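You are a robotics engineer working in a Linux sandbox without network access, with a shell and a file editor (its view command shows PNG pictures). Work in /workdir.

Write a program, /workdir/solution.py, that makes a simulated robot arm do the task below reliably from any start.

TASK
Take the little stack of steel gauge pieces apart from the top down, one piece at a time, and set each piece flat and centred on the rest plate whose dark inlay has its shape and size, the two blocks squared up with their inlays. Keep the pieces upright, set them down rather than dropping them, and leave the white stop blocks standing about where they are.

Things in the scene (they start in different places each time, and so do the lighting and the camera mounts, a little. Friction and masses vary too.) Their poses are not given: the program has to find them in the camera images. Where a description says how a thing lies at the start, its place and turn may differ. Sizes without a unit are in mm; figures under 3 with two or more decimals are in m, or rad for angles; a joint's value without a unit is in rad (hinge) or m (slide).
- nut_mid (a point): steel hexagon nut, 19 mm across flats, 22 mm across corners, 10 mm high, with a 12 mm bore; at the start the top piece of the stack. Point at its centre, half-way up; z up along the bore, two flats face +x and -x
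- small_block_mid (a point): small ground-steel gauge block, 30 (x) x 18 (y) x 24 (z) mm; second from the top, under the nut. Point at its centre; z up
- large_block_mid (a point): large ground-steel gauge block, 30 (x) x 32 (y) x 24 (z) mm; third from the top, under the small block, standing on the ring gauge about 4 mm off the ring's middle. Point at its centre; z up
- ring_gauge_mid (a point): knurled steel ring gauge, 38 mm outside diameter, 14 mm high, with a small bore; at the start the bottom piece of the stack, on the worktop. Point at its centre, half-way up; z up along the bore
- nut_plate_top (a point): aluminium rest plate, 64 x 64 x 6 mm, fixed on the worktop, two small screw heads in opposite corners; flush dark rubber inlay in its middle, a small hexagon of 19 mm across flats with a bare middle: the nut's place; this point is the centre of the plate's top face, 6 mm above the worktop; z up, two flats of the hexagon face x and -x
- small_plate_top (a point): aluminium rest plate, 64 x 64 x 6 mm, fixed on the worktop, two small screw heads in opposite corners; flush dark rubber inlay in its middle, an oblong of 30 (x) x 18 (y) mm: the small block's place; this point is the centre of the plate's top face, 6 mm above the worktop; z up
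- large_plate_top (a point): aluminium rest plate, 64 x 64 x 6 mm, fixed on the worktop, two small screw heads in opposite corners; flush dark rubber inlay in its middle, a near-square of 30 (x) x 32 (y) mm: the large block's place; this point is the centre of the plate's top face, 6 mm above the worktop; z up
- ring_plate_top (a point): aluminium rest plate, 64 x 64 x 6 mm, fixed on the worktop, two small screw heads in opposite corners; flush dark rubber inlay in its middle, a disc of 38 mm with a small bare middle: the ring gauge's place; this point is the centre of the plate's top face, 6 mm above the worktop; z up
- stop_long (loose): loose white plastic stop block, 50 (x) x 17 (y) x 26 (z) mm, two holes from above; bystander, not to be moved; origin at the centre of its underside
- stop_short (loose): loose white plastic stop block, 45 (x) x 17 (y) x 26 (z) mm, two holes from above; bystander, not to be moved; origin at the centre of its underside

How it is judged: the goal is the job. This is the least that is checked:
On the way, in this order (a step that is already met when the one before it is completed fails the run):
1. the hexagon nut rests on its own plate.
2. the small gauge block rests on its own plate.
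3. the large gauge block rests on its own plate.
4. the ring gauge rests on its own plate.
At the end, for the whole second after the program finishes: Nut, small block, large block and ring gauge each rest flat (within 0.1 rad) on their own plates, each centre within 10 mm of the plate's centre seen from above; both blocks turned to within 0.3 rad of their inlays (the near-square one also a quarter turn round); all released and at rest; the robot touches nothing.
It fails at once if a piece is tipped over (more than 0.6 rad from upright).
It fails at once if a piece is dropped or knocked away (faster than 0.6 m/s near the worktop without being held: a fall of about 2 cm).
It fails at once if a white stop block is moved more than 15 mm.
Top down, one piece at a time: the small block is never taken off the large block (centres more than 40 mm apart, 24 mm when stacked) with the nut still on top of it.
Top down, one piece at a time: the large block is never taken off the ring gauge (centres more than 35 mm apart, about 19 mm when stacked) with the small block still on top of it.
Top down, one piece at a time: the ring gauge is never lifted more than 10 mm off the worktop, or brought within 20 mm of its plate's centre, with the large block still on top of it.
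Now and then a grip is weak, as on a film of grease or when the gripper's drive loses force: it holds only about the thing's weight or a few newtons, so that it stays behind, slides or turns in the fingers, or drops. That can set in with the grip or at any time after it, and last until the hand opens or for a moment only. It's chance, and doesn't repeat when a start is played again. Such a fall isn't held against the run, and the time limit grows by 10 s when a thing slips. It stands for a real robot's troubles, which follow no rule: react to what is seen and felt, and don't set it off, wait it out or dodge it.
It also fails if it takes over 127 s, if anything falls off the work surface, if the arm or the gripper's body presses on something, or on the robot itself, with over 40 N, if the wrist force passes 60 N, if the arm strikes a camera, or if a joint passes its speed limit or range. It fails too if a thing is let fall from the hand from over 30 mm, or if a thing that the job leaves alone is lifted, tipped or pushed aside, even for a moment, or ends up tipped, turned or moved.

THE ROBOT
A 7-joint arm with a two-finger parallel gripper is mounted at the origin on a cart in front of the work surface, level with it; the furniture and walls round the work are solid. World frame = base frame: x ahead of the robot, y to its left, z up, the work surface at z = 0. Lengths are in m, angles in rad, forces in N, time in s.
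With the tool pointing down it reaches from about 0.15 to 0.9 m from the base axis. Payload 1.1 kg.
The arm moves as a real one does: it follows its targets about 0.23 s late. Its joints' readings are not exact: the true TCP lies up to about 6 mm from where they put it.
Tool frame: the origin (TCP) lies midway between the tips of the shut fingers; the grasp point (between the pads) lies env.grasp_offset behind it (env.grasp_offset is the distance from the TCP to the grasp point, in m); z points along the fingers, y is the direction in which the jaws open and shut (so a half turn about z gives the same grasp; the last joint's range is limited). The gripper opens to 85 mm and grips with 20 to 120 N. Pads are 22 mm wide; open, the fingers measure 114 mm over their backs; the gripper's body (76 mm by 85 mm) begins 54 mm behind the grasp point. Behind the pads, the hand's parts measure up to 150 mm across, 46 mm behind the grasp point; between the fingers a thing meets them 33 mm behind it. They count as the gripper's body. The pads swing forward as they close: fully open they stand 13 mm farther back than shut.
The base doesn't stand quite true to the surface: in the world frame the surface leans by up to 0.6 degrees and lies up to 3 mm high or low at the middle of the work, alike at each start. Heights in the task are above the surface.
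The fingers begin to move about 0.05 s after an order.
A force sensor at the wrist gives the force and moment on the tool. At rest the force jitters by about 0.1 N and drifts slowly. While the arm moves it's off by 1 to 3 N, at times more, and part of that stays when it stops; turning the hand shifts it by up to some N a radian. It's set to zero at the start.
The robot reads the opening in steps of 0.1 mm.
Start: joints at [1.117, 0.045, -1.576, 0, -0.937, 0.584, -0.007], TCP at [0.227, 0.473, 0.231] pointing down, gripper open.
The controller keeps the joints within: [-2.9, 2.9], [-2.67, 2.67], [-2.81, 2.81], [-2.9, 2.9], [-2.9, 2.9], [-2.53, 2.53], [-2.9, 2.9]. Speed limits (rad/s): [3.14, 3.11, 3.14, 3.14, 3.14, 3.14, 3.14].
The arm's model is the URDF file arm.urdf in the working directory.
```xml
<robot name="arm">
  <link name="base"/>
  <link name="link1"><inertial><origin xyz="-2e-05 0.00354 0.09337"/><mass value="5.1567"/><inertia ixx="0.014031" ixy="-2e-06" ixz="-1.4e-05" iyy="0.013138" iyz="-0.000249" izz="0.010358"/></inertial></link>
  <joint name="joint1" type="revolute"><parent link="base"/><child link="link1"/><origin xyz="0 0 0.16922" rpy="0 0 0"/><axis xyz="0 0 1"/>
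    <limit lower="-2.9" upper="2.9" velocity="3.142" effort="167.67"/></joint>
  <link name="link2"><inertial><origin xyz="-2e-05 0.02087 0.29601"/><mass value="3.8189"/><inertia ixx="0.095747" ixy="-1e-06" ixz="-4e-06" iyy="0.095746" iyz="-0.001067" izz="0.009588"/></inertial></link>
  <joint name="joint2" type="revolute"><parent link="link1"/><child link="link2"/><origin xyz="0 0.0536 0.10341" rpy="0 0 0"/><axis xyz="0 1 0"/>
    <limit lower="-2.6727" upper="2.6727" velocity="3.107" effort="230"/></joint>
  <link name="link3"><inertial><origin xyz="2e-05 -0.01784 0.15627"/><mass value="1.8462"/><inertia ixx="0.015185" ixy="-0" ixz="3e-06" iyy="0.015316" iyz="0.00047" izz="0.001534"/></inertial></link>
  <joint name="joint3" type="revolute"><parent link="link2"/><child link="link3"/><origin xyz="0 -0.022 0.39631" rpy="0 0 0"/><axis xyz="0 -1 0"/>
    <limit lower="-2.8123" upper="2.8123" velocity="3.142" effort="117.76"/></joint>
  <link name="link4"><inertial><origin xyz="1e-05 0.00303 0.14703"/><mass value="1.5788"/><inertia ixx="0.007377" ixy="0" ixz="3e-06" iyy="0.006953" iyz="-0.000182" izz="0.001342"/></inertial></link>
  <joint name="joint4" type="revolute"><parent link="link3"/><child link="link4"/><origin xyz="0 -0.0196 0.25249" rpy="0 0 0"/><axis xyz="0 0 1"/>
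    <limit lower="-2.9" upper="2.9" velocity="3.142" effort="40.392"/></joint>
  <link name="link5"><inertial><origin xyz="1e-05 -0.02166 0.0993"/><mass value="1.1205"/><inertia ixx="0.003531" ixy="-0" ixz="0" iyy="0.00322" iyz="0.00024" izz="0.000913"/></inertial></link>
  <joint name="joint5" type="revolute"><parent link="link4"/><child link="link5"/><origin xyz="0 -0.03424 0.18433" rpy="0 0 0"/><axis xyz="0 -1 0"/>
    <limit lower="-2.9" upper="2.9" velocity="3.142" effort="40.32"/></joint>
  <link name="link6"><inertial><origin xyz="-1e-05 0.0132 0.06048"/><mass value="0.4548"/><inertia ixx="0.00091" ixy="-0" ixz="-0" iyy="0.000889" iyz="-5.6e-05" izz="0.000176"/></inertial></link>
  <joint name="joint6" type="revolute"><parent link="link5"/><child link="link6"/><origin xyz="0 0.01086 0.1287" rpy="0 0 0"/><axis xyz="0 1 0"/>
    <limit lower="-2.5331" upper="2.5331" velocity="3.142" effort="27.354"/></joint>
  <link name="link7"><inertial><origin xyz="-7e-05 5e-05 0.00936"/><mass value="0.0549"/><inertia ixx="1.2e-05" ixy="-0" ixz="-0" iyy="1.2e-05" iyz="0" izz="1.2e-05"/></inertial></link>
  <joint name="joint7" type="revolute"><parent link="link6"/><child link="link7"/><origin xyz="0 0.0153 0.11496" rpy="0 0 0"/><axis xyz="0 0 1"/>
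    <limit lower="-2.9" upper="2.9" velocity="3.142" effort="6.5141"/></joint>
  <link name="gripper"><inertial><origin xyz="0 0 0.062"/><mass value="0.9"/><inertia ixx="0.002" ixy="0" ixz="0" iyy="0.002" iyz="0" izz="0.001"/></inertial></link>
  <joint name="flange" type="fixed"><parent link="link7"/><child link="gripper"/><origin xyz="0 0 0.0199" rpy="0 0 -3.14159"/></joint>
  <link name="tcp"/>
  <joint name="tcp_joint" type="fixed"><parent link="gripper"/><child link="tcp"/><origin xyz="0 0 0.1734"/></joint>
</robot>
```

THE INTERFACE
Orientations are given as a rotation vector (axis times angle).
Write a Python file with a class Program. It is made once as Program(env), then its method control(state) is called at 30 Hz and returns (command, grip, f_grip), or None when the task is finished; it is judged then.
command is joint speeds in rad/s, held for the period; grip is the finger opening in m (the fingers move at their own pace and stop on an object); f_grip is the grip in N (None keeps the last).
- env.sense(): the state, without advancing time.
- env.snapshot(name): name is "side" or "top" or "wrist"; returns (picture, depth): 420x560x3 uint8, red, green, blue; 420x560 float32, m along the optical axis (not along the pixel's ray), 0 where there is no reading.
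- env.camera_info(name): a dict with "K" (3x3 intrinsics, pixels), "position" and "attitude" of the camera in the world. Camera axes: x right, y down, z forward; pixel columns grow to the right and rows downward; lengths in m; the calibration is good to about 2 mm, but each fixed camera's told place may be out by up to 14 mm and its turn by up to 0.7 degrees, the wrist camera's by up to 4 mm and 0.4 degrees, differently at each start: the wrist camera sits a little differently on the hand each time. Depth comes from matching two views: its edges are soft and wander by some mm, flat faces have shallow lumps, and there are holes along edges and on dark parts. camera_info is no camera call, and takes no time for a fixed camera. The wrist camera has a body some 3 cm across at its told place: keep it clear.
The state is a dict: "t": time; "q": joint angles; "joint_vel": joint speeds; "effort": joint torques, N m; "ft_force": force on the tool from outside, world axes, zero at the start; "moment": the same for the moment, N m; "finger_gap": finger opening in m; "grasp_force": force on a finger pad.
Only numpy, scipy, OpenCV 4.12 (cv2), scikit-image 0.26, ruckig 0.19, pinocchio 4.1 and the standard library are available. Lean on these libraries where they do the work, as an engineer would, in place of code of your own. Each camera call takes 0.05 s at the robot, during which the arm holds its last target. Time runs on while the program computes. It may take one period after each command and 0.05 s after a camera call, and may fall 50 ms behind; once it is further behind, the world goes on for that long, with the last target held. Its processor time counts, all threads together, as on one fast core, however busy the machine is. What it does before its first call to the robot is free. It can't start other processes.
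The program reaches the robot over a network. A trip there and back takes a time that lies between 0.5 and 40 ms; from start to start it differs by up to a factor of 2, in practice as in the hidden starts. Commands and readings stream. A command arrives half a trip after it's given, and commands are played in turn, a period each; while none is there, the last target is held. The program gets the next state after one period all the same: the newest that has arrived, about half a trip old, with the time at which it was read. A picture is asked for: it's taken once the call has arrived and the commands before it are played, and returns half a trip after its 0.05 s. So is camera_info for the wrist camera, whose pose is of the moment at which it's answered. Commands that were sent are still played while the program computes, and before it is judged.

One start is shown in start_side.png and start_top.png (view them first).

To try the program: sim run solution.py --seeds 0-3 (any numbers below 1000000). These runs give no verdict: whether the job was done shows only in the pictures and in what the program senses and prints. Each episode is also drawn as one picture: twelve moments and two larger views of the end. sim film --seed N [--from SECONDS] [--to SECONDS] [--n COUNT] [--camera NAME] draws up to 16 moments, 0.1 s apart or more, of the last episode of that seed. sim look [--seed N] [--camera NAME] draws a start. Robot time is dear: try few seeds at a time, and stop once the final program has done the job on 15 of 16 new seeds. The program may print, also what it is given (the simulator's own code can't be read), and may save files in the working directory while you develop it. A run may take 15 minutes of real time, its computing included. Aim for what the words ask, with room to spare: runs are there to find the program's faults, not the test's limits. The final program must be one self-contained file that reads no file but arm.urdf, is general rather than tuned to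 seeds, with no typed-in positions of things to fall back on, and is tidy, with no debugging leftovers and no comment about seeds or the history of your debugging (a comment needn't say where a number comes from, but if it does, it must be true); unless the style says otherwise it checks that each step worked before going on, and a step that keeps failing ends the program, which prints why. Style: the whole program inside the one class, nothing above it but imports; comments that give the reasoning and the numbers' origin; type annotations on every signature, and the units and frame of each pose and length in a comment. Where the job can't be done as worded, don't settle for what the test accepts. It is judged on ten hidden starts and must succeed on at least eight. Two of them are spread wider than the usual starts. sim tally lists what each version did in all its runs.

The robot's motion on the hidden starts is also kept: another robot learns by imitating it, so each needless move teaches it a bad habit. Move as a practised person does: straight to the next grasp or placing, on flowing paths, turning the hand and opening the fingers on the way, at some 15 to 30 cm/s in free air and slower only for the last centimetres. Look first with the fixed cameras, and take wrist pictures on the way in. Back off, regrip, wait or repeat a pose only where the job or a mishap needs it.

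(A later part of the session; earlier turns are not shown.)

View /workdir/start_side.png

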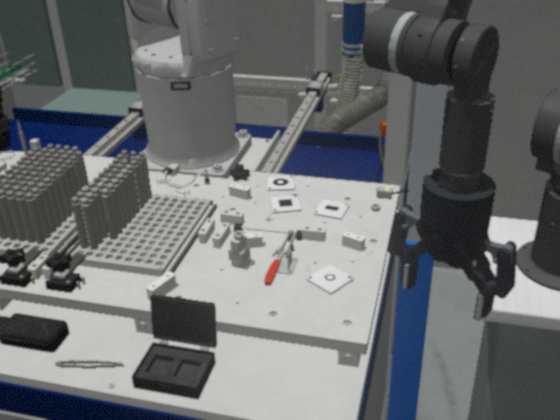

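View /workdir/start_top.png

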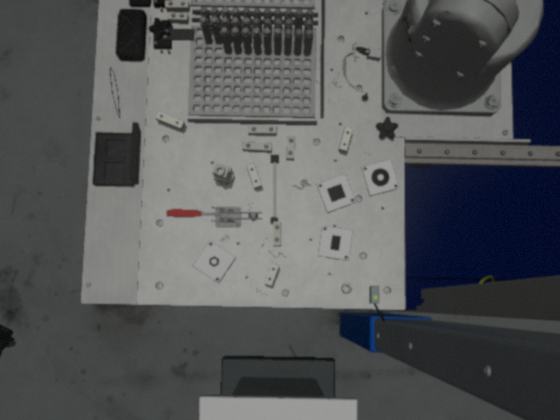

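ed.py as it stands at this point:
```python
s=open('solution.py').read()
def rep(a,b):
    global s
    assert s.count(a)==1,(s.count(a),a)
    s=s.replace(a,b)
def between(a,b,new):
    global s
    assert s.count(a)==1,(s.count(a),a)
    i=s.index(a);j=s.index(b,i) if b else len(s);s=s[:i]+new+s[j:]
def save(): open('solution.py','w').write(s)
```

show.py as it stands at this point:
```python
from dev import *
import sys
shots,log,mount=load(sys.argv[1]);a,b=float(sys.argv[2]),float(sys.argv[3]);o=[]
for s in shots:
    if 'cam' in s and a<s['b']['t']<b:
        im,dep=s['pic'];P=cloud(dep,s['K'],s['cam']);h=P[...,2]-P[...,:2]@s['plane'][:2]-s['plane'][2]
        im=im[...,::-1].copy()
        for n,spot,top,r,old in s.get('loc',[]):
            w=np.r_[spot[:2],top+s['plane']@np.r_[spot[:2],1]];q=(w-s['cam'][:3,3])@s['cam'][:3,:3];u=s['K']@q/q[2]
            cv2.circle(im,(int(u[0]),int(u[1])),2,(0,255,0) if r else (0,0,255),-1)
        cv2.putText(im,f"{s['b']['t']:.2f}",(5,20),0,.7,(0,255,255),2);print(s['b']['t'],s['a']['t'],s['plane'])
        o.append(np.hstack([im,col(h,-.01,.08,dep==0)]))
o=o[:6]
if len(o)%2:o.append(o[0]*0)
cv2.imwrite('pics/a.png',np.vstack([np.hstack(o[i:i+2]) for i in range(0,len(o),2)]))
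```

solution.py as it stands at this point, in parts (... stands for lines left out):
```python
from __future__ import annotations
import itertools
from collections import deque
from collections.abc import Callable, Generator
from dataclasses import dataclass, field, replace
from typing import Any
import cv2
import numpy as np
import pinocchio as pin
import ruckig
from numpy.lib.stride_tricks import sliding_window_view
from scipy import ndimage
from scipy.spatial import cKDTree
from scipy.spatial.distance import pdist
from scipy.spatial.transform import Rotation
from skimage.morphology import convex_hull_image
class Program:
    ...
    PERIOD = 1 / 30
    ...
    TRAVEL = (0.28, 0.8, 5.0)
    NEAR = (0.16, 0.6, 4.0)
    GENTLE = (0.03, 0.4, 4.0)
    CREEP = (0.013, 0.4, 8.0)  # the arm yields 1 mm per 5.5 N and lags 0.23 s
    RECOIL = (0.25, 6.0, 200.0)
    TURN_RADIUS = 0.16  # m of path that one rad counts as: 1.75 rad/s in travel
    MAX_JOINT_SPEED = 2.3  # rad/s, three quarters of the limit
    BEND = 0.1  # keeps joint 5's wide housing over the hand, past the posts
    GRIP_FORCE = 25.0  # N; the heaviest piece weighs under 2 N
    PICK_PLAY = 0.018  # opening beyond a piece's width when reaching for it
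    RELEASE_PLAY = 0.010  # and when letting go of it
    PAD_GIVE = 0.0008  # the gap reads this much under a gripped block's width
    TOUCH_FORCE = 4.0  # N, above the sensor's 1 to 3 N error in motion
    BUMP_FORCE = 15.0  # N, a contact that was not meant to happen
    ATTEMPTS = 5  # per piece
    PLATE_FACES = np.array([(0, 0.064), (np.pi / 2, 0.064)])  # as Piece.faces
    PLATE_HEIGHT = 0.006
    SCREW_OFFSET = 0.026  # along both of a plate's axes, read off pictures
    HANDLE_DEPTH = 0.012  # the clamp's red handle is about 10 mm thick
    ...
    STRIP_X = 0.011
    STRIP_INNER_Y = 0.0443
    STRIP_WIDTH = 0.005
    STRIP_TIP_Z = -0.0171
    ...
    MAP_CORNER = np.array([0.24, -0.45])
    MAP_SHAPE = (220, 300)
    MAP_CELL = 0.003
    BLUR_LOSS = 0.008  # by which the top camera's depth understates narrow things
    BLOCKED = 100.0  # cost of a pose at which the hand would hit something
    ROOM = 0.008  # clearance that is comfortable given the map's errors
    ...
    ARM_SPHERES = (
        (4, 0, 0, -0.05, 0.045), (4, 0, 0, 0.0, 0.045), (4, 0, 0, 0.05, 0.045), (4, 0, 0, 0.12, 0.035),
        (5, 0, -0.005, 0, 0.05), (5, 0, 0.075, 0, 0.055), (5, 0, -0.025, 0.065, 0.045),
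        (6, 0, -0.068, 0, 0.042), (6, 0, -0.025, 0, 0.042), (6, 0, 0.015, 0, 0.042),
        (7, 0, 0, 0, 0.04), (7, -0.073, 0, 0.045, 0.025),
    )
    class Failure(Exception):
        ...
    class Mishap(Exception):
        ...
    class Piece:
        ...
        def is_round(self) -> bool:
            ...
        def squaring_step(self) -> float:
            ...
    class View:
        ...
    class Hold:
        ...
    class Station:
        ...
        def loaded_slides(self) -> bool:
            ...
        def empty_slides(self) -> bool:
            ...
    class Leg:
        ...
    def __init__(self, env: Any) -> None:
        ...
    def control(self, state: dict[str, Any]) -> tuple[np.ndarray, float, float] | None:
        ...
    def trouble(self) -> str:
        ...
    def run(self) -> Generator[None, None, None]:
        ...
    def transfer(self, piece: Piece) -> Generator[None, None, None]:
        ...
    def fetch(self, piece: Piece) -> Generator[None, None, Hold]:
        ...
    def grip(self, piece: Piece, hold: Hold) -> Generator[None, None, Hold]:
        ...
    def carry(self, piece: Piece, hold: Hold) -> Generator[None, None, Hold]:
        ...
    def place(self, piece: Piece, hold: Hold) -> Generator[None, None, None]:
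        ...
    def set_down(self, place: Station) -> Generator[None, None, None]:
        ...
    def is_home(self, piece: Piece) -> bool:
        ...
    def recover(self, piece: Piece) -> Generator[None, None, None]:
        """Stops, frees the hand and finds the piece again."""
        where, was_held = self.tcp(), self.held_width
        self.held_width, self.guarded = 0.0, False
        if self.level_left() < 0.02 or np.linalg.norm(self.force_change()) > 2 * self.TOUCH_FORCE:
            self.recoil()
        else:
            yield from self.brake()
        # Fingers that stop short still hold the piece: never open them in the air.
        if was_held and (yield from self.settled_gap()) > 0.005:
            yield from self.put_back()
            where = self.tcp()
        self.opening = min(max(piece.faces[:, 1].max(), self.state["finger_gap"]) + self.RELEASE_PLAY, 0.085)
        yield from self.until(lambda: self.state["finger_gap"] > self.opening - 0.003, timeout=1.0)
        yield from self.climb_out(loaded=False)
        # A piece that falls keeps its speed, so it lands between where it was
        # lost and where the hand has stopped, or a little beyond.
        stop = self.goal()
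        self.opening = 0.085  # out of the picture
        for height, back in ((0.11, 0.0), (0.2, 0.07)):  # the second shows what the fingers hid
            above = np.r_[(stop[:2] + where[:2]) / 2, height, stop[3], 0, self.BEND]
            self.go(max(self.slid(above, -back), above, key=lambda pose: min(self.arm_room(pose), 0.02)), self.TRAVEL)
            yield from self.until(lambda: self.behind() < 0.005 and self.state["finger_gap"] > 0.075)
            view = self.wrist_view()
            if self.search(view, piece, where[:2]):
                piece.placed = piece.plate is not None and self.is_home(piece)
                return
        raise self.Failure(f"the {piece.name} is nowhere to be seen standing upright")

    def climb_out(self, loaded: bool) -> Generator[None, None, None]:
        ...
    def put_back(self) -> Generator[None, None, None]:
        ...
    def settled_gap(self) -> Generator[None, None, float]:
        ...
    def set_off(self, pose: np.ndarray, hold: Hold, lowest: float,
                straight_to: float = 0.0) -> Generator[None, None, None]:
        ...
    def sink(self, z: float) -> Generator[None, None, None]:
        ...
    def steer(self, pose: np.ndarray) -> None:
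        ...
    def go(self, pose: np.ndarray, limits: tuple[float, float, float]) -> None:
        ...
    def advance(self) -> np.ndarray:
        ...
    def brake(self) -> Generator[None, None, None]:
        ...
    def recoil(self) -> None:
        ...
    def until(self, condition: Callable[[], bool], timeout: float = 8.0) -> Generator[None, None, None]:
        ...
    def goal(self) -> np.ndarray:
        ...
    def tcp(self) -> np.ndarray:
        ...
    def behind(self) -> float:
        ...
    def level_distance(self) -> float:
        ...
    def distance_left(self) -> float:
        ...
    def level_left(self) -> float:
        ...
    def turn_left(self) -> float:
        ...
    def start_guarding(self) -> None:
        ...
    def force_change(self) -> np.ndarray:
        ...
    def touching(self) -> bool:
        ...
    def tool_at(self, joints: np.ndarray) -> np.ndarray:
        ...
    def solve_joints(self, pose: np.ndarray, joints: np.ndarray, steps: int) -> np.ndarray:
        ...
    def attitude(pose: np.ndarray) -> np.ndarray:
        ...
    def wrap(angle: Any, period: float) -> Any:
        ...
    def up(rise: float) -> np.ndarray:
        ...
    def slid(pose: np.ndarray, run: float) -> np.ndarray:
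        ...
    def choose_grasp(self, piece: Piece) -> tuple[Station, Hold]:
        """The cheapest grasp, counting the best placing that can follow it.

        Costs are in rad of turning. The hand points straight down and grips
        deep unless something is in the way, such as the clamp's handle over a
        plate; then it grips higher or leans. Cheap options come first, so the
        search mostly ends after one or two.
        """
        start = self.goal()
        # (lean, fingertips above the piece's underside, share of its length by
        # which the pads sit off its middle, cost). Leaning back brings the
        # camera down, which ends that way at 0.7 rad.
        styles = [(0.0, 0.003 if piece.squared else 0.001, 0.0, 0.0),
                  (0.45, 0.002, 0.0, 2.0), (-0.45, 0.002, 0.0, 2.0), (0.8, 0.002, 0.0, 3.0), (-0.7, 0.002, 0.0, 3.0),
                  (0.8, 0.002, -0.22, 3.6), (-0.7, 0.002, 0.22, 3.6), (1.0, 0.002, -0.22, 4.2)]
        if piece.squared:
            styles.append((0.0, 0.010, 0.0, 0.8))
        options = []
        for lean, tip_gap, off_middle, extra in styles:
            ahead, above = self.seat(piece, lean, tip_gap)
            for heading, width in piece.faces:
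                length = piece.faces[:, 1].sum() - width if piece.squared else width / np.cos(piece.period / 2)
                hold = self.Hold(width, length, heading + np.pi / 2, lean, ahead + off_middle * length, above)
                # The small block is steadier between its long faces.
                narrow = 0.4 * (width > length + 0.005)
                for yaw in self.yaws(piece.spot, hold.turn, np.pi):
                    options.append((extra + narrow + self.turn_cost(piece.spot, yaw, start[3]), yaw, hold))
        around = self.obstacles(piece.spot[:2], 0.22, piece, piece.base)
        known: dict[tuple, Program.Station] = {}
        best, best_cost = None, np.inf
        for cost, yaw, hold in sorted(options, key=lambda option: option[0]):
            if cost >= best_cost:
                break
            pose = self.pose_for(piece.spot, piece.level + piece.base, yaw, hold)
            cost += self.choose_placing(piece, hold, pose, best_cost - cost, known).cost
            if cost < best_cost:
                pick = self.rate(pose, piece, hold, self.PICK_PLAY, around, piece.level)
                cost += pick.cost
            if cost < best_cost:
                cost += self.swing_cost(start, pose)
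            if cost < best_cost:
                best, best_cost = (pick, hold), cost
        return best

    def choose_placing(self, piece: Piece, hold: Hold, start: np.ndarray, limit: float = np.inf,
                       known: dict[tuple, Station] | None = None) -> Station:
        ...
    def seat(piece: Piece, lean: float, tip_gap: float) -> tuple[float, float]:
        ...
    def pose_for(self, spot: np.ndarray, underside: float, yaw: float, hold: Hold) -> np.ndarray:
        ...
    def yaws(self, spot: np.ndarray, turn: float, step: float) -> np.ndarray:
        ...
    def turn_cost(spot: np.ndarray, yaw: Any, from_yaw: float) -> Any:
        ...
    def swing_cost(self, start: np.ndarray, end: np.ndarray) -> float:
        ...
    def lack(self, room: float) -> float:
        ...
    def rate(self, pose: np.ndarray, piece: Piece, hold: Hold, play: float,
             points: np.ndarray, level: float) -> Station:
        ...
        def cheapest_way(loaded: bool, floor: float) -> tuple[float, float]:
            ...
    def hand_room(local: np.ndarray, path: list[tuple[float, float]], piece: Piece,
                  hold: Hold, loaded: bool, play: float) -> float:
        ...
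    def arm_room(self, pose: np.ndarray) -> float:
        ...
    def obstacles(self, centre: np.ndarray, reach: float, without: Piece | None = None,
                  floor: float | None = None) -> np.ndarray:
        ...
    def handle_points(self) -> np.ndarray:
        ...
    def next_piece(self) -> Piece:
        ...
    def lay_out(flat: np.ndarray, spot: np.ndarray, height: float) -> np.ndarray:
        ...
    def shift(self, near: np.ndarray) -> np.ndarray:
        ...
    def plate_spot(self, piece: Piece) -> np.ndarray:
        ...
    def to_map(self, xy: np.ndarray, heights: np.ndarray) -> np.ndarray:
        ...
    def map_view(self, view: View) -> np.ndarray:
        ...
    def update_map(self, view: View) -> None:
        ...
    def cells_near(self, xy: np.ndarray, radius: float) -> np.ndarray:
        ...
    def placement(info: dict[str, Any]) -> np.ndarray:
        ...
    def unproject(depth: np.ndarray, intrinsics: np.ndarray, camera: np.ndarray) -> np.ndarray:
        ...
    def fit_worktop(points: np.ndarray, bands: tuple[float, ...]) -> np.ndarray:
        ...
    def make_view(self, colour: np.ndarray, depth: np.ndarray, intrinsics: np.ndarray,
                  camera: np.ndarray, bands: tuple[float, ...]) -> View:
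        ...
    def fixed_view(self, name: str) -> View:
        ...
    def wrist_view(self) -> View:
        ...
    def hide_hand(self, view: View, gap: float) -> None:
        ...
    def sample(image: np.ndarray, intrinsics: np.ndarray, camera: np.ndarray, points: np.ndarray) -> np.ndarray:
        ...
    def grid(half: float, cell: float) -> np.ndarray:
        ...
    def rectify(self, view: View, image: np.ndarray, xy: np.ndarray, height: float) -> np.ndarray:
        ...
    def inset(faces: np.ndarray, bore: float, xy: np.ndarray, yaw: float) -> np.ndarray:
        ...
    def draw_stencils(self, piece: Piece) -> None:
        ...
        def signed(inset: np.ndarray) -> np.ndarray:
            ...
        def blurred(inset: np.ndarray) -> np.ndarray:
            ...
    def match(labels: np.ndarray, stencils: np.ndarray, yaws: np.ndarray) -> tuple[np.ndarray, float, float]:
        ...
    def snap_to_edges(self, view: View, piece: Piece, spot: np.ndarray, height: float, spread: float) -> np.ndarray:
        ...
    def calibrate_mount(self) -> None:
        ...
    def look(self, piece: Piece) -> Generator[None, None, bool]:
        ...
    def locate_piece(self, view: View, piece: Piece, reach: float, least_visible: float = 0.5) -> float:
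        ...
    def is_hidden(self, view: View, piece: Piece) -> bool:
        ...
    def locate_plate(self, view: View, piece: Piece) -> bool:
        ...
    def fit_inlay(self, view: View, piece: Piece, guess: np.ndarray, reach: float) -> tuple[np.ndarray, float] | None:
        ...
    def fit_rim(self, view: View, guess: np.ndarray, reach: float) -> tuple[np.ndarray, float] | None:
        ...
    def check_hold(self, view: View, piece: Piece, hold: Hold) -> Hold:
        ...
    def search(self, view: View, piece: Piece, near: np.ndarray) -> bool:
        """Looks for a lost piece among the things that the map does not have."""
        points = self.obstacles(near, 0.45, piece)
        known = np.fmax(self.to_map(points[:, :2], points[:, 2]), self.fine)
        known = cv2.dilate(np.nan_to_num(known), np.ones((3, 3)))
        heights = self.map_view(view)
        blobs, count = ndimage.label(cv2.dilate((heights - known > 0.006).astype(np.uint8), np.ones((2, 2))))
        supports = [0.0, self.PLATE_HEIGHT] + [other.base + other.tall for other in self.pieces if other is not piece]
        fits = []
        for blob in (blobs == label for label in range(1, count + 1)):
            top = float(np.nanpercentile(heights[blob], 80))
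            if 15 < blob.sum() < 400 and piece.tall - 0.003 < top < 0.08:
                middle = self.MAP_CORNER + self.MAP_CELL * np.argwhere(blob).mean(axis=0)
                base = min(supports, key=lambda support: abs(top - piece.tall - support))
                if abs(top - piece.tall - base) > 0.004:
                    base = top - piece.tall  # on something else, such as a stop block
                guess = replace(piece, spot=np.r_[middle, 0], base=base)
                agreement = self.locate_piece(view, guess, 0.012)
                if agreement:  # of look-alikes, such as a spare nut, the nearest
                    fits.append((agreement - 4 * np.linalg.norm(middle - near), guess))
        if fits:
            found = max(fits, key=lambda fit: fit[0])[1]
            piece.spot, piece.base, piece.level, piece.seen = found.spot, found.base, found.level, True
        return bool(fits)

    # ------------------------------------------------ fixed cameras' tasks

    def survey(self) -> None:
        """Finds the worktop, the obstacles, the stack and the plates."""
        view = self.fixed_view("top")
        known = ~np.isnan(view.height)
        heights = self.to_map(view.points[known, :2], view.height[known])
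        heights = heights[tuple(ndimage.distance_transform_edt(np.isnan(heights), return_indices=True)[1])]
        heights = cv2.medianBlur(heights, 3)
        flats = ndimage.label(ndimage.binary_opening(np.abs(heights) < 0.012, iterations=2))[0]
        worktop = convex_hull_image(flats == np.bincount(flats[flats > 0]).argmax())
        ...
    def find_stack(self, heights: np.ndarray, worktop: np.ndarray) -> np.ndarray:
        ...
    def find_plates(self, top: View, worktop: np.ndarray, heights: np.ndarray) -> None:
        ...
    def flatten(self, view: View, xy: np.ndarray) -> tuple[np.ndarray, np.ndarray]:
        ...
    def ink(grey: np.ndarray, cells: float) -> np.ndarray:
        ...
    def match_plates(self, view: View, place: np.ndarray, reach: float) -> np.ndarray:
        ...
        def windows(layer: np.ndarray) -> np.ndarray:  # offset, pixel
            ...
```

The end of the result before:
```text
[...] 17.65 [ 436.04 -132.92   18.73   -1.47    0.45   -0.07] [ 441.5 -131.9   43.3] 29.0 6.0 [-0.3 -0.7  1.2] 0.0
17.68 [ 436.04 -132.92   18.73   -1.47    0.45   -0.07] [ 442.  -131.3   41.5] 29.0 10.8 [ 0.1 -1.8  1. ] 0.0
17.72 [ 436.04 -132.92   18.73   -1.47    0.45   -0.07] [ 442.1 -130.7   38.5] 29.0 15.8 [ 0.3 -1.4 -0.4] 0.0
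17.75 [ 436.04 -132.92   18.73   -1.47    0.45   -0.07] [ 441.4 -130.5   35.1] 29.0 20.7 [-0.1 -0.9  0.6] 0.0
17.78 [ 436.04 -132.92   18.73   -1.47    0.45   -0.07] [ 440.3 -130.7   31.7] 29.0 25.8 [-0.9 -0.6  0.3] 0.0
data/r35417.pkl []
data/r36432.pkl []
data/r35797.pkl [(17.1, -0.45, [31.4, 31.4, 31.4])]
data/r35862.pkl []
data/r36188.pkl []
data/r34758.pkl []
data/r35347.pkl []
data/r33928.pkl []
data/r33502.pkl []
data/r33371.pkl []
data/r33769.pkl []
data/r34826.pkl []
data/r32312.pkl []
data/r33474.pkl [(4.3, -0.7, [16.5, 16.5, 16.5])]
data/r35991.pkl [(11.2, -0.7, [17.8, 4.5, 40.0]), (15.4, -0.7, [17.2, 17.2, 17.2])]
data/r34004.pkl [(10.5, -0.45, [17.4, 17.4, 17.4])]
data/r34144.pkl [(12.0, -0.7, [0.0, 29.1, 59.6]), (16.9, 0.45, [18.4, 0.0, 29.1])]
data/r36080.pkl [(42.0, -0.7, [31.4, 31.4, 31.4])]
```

```bash
cd /workdir && cat > /tmp/e.py <<'E'
import sys; sys.path.insert(0,'/workdir')
from ed import *
rep('''                hold = self.Hold(width, length, heading + np.pi / 2, lean, ahead + off_middle * length, above)
''','''                # Gripped far off its middle, a nut or a ring squirts out of the pads.
                off = off_middle * (length if piece.squared else length / 2)
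                hold = self.Hold(width, length, heading + np.pi / 2, lean, ahead + off, above)
''')
rep('''        if self.level_left() < 0.02 or np.linalg.norm(self.force_change()) > 2 * self.TOUCH_FORCE:
            self.recoil()
''','''        # On the way down or against something, every millimetre more counts.
        sinking = self.level_left() < 0.02 and self.goal()[2] < where[2]
        if sinking or np.linalg.norm(self.force_change()) > 2 * self.TOUCH_FORCE:
            self.recoil()
''')
between('''        for blob in (blobs == label''','''        if fits:''','''        for blob in (blobs == label for label in range(1, count + 1)):
            top = float(np.nanpercentile(heights[blob], 80))
            middle = self.MAP_CORNER + self.MAP_CELL * np.argwhere(blob).mean(axis=0)
            distance = np.linalg.norm(middle - near)
            # Let go at travel speed, a piece flies and slides under 0.1 m.
            if distance > 0.15 or not (15 < blob.sum() < 400 and piece.tall - 0.003 < top < 0.08):
                continue
            base = min(supports, key=lambda support: abs(top - piece.tall - support))
            if abs(top - piece.tall - base) > 0.004:
                base = top - piece.tall  # on something else, such as a stop block
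            guess = replace(piece, spot=np.r_[middle, 0], base=base)
            agreement = self.locate_piece(view, guess, 0.012)
            if agreement and not self.runs_on(view, guess):
                fits.append((agreement - 4 * distance, guess))  # of look-alikes, such as a spare nut, the nearest
''')
rep('''        return bool(fits)
''','''        return bool(fits)

    def runs_on(self, view: View, piece: Piece) -> bool:
        """Whether the top face goes on past an end of the piece.

        That tells a stop block from the small block, which is as wide and as tall.
        """
        top = piece.base + piece.tall
        beyond = np.c_[np.full(5, piece.faces[0, 1] / 2 + 0.005), np.linspace(-0.006, 0.006, 5)]
        ends = np.array([self.lay_out(end * beyond, piece.spot, top)[:, :2] for end in (-1, 1)])
        level = np.abs(self.rectify(view, view.height, ends, top) - top) < 0.004
        return bool(level.mean(axis=1).max() > 0.5)
''')
save()
E
python /tmp/e.py; cat replay.py; cat mc.py
```

```text
from dev import *
import solution,sys
class Env:
    def __init__(s,shots,fb=None): s.shots=shots;s.i=-1;s.next=False;s.fb=fb
    def snapshot(s,n):
        s.i+=1;assert s.shots[s.i]['name']==n;s.next=True;return s.shots[s.i]['pic']
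    def sense(s):
        if s.next and s.shots[s.i]['name']=='wrist': s.next=False;return s.shots[s.i]['a']
        s.next=False
        return s.shots[s.i+1]['b']
    def camera_info(s,n): return s.shots[s.i].get('info') or s.fb[n][1]
def replay(k,fb=None,until=1e9,cls=None):
    shots,log,_=load(k);p=(cls or solution.Program)(Env(shots,fb))
    for st,*_ in log:
        if st['t']>until or p.control(st) is None: break
    return p,shots,log
def showmap(p,name='pics/a.png'):
    P=p.obstacles(np.array([.55,0]),.5);h=np.nan_to_num(p.to_map(P[:,:2],P[:,2]))
    a=col(h,0,.07);b=col(np.nan_to_num(p.fine),0,.07,np.isnan(p.fine))
    cv2.imwrite(name,np.hstack([cv2.resize(x[20:180,50:260][::-1,::-1],None,fx=4,fy=4,interpolation=0) for x in (a,b)]))
from off import *
import copy
cv2.setNumThreads(1)
rng=np.random.default_rng(0)
d,p=boot('data/s13.pkl');p.calibrate_mount();p.survey();p.handle_height=.056
H=p.top_camera+p.handle_rays*(p.top_camera[2]-p.handle_height);print(H.min(0),H.max(0));hx=H[:,0].mean();hy=H[:,1].max()
orig=[k.rough_plate.copy() for k in p.pieces];orig[3]=np.array([.41,-.13,0])
for idx in range(4):
    res=[]
    for it in range(40):
        for j,k in enumerate(p.pieces):
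            k.rough_plate=orig[j].copy();k.placed=j<idx;k.base=sum(l.tall for l in p.pieces[j+1:])
            k.spot=np.r_[.6,.16,0]
        st=np.r_[[(.44,.21),(.6,.16),(.56,-.11),(.43,-.17),(.66,.19)][it%5],rng.uniform(0,3.14)]
        for j,k in enumerate(p.pieces):
            k.spot=st.copy()
            if j<idx: k.spot=orig[j].copy();k.base=.006
        pc=p.pieces[idx];pc.rough_plate=np.r_[hx+rng.uniform(-.04,.04),hy+rng.uniform(-.04,.025),rng.uniform(-.6,.6)]
        if np.linalg.norm(st[:2]-pc.rough_plate[:2])<.08: continue
        p.target=np.r_[.5,0,.1,rng.uniform(-1,1),0,.1];p.legs=[]
        t0=time.process_time();pick,hold=p.choose_grasp(pc);t1=time.process_time();pl=p.choose_placing(pc,hold,pick.pose)
        # kinematic check of the way pick -> place
        q=p.solve_joints(p.target,np.r_[0,p.rest_joints[1:6],-p.target[3]],30);mx=np.abs(q)*0;err=0;sing=-9;room=9
        for a,b in ((p.target,pick.pose+p.up(.05)),(pick.pose+p.up(.05),pl.loaded_entry+p.up(.07))):
            for u in np.linspace(0,1,60):
                x=a+(b-a)*u;q=p.solve_joints(x,q,2);mx=np.maximum(mx,abs(q));err=max(err,np.linalg.norm(fk(q)[:3,3]-x[:3]));sing=max(sing,q[4]-q[5])
            
        bad=pick.cost+pl.cost>6 or mx[6]>2.8 or err>.001 or sing>-.3
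        res.append((hold.lean,pl.cost,t1-t0))
        if bad: print(pc.name,((pc.rough_plate-[hx,hy,0])*[1e3,1e3,1]).round(1),'st',st[:2],'lean',hold.lean,'cost',round(pick.cost,1),round(pl.cost,1),'yaw',round(pl.pose[3],1),'q7',mx[6].round(2),'err',round(err,4),'sing',round(sing,2))
    res=np.array(res);print(pc.name,len(res),np.unique(res[:,0],return_counts=True),'tmax',res[:,2].max().round(2),res[:,2].mean().round(2))
```

```bash
cd /workdir && cat > /tmp/t.py <<'E'
import sys; sys.path.insert(0,'/workdir')
from replay import *
class P(solution.Program):
    def runs_on(s,v,pc):
        r=super().runs_on(v,pc); print('runs_on',pc.name,pc.spot,r); return r
for k in ('34144','36080'):
    shots,log,mount=load(k);p=P(None);p.mount=mount
    for s in shots:
        if 'cam' not in s: continue
        for n,spot,top,r,old in s.get('loc',[]):
            if r is True or not r or s['b']['t']<8: continue
            pc=[x for x in p.pieces if x.name==n][0];pc.spot=spot;pc.base=top-pc.tall
            v=p.make_view(*s['pic'],s['K'],s['cam'],(0.004,0.003,0.002));p.held_width=0;p.hide_hand(v,s['b']['finger_gap']);print(round(s['b']['t'],1),end=' ');p.runs_on(v,pc)
E
python /tmp/t.py; python mc.py
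```

```text
9.1 runs_on nut [ 0.4484 -0.1237  0.7156] False
10.2 runs_on nut [ 0.4494 -0.1237  0.7854] False
13.9 runs_on nut [ 0.4393 -0.1281  0.0611] False
15.4 runs_on nut [ 0.4388 -0.1266  0.096 ] False
19.1 runs_on nut [ 0.4364 -0.1286  0.0873] False
19.2 runs_on nut [ 0.4364 -0.1286  0.1396] False
23.6 runs_on nut [ 0.4983 -0.1068  0.1222] False
26.1 runs_on small block [ 0.6581 -0.0166  0.0259] False
27.7 runs_on small block [ 0.6551 -0.0136  3.0457] True
11.3 runs_on nut [ 0.3738 -0.1345 -0.1047] False
11.3 runs_on nut [ 0.4454 -0.0993  0.1658] False
12.1 runs_on nut [ 0.4484 -0.0973  0.1571] False
16.4 runs_on nut [0.4245 0.1075 0.1222] False
18.2 runs_on small block [ 0.5395 -0.2285  0.7595] False
18.2 runs_on large block [ 0.541  -0.2255  2.3821] False
25.7 runs_on small block [0.5859 0.1115 1.1431] False
26.2 runs_on small block [0.5854 0.1115 1.1781] False
30.9 runs_on small block [0.5795 0.203  2.7139] False
32.9 runs_on large block [ 0.537  -0.228   0.7854] False
39.3 runs_on large block [ 0.5217 -0.1843  1.1781] False
39.6 runs_on large block [ 0.5227 -0.1868  1.1781] False
39.6 runs_on ring gauge [ 0.538  -0.226   2.3821] False
45.3 runs_on large block [ 0.4499 -0.1716  2.8889] True
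46.2 runs_on ring gauge [ 0.5395 -0.2265  2.3821] False
52.9 runs_on ring gauge [ 0.5329 -0.1877  0.    ] False
53.3 runs_on ring gauge [ 0.5334 -0.1887  0.    ] False
57.5 runs_on ring gauge [ 0.5203 -0.0957 -3.1416] False
[0.5214 0.1737 0.056 ] [0.5358 0.2394 0.056 ]
nut [  5.7 -19.1   0.1] st [ 0.43 -0.17] lean 1.0 cost 0.0 7.3 yaw -1.2 q7 2.42 err 0.0 sing -0.99
nut [ -7.6 -27.1  -0.5] st [ 0.56 -0.11] lean 1.0 cost 0.0 8.1 yaw -0.4 q7 2.48 err 0.0 sing -0.85
nut [  6.3 -27.4   0. ] st [ 0.43 -0.17] lean -0.7 cost 0.0 7.7 yaw -0.1 q7 0.37 err 0.0 sing -1.28
nut 38 (array([-0.7 , -0.45,  0.  ,  0.45,  0.8 ,  1.  ]), array([ 6,  5, 19,  2,  3,  3])) tmax 0.31 0.07
small block [  7.2 -19.2  -0.4] st [0.44 0.21] lean 0.0 cost 0.0 112.2 yaw 1.2 q7 1.06 err 0.0 sing -1.25
small block [-11.  -12.9   0. ] st [ 0.43 -0.17] lean 0.45 cost 0.0 10.7 yaw 0.0 q7 2.4 err 0.0 sing -0.77
small block [  5.7 -33.9  -0.1] st [ 0.43 -0.17] lean 0.0 cost 0.2 8.3 yaw 1.4 q7 1.22 err 0.0 sing -1.24
small block [  1.  -38.4  -0.4] st [ 0.56 -0.11] lean 0.0 cost 0.0 118.7 yaw 1.2 q7 2.4 err 0.0 sing -1.24
small block [ -1.9 -23.4  -0.5] st [ 0.43 -0.17] lean 0.0 cost 0.2 6.2 yaw 1.1 q7 0.96 err 0.0 sing -1.24
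small block [-8.7 -9.7  0.4] st [ 0.43 -0.17] lean 1.0 cost 0.0 6.8 yaw -1.2 q7 2.49 err 0.0 sing -0.89
small block 37 (array([-0.7 , -0.45,  0.  ,  0.45,  1.  ]), array([ 3,  4, 26,  2,  2])) tmax 0.12 0.04
large block [ 15.7 -27.3   0.6] st [0.66 0.19] lean 1.0 cost 0.0 10.2 yaw -1.0 q7 2.3 err 0.0 sing -0.76
large block [  8.5 -27.5  -0.5] st [0.66 0.19] lean 0.45 cost 0.0 111.4 yaw 1.1 q7 1.27 err 0.0 sing -0.93
large block [  7.4 -17.9  -0.2] st [0.66 0.19] lean 0.0 cost 0.0 9.1 yaw -1.8 q7 2.27 err 0.0 sing -1.28
large block [ 12.2 -23.8   0.5] st [0.66 0.19] lean 0.8 cost 0.0 8.4 yaw -1.0 q7 2.21 err 0.0 sing -0.82
large block [-19.2 -30.1  -0.4] st [ 0.43 -0.17] lean -0.7 cost 4.7 3.2 yaw 2.8 q7 1.25 err 0.0 sing -0.96
large block 37 (array([-0.7 , -0.45,  0.  ,  0.45,  0.8 ,  1.  ]), array([ 7,  3, 20,  4,  2,  1])) tmax 0.16 0.06
ring gauge 36 (array([-0.7 , -0.45,  0.  ,  0.45]), array([ 2,  2, 29,  3])) tmax 0.35 0.05
```

```bash
cd /workdir && python show.py 34144 26 28
```

View /workdir/pics/a.png

```text
26.0917 26.1417 [-0.0013  0.0039 -0.0018]
27.6583 27.7083 [-0.0011  0.0041 -0.0032]
```

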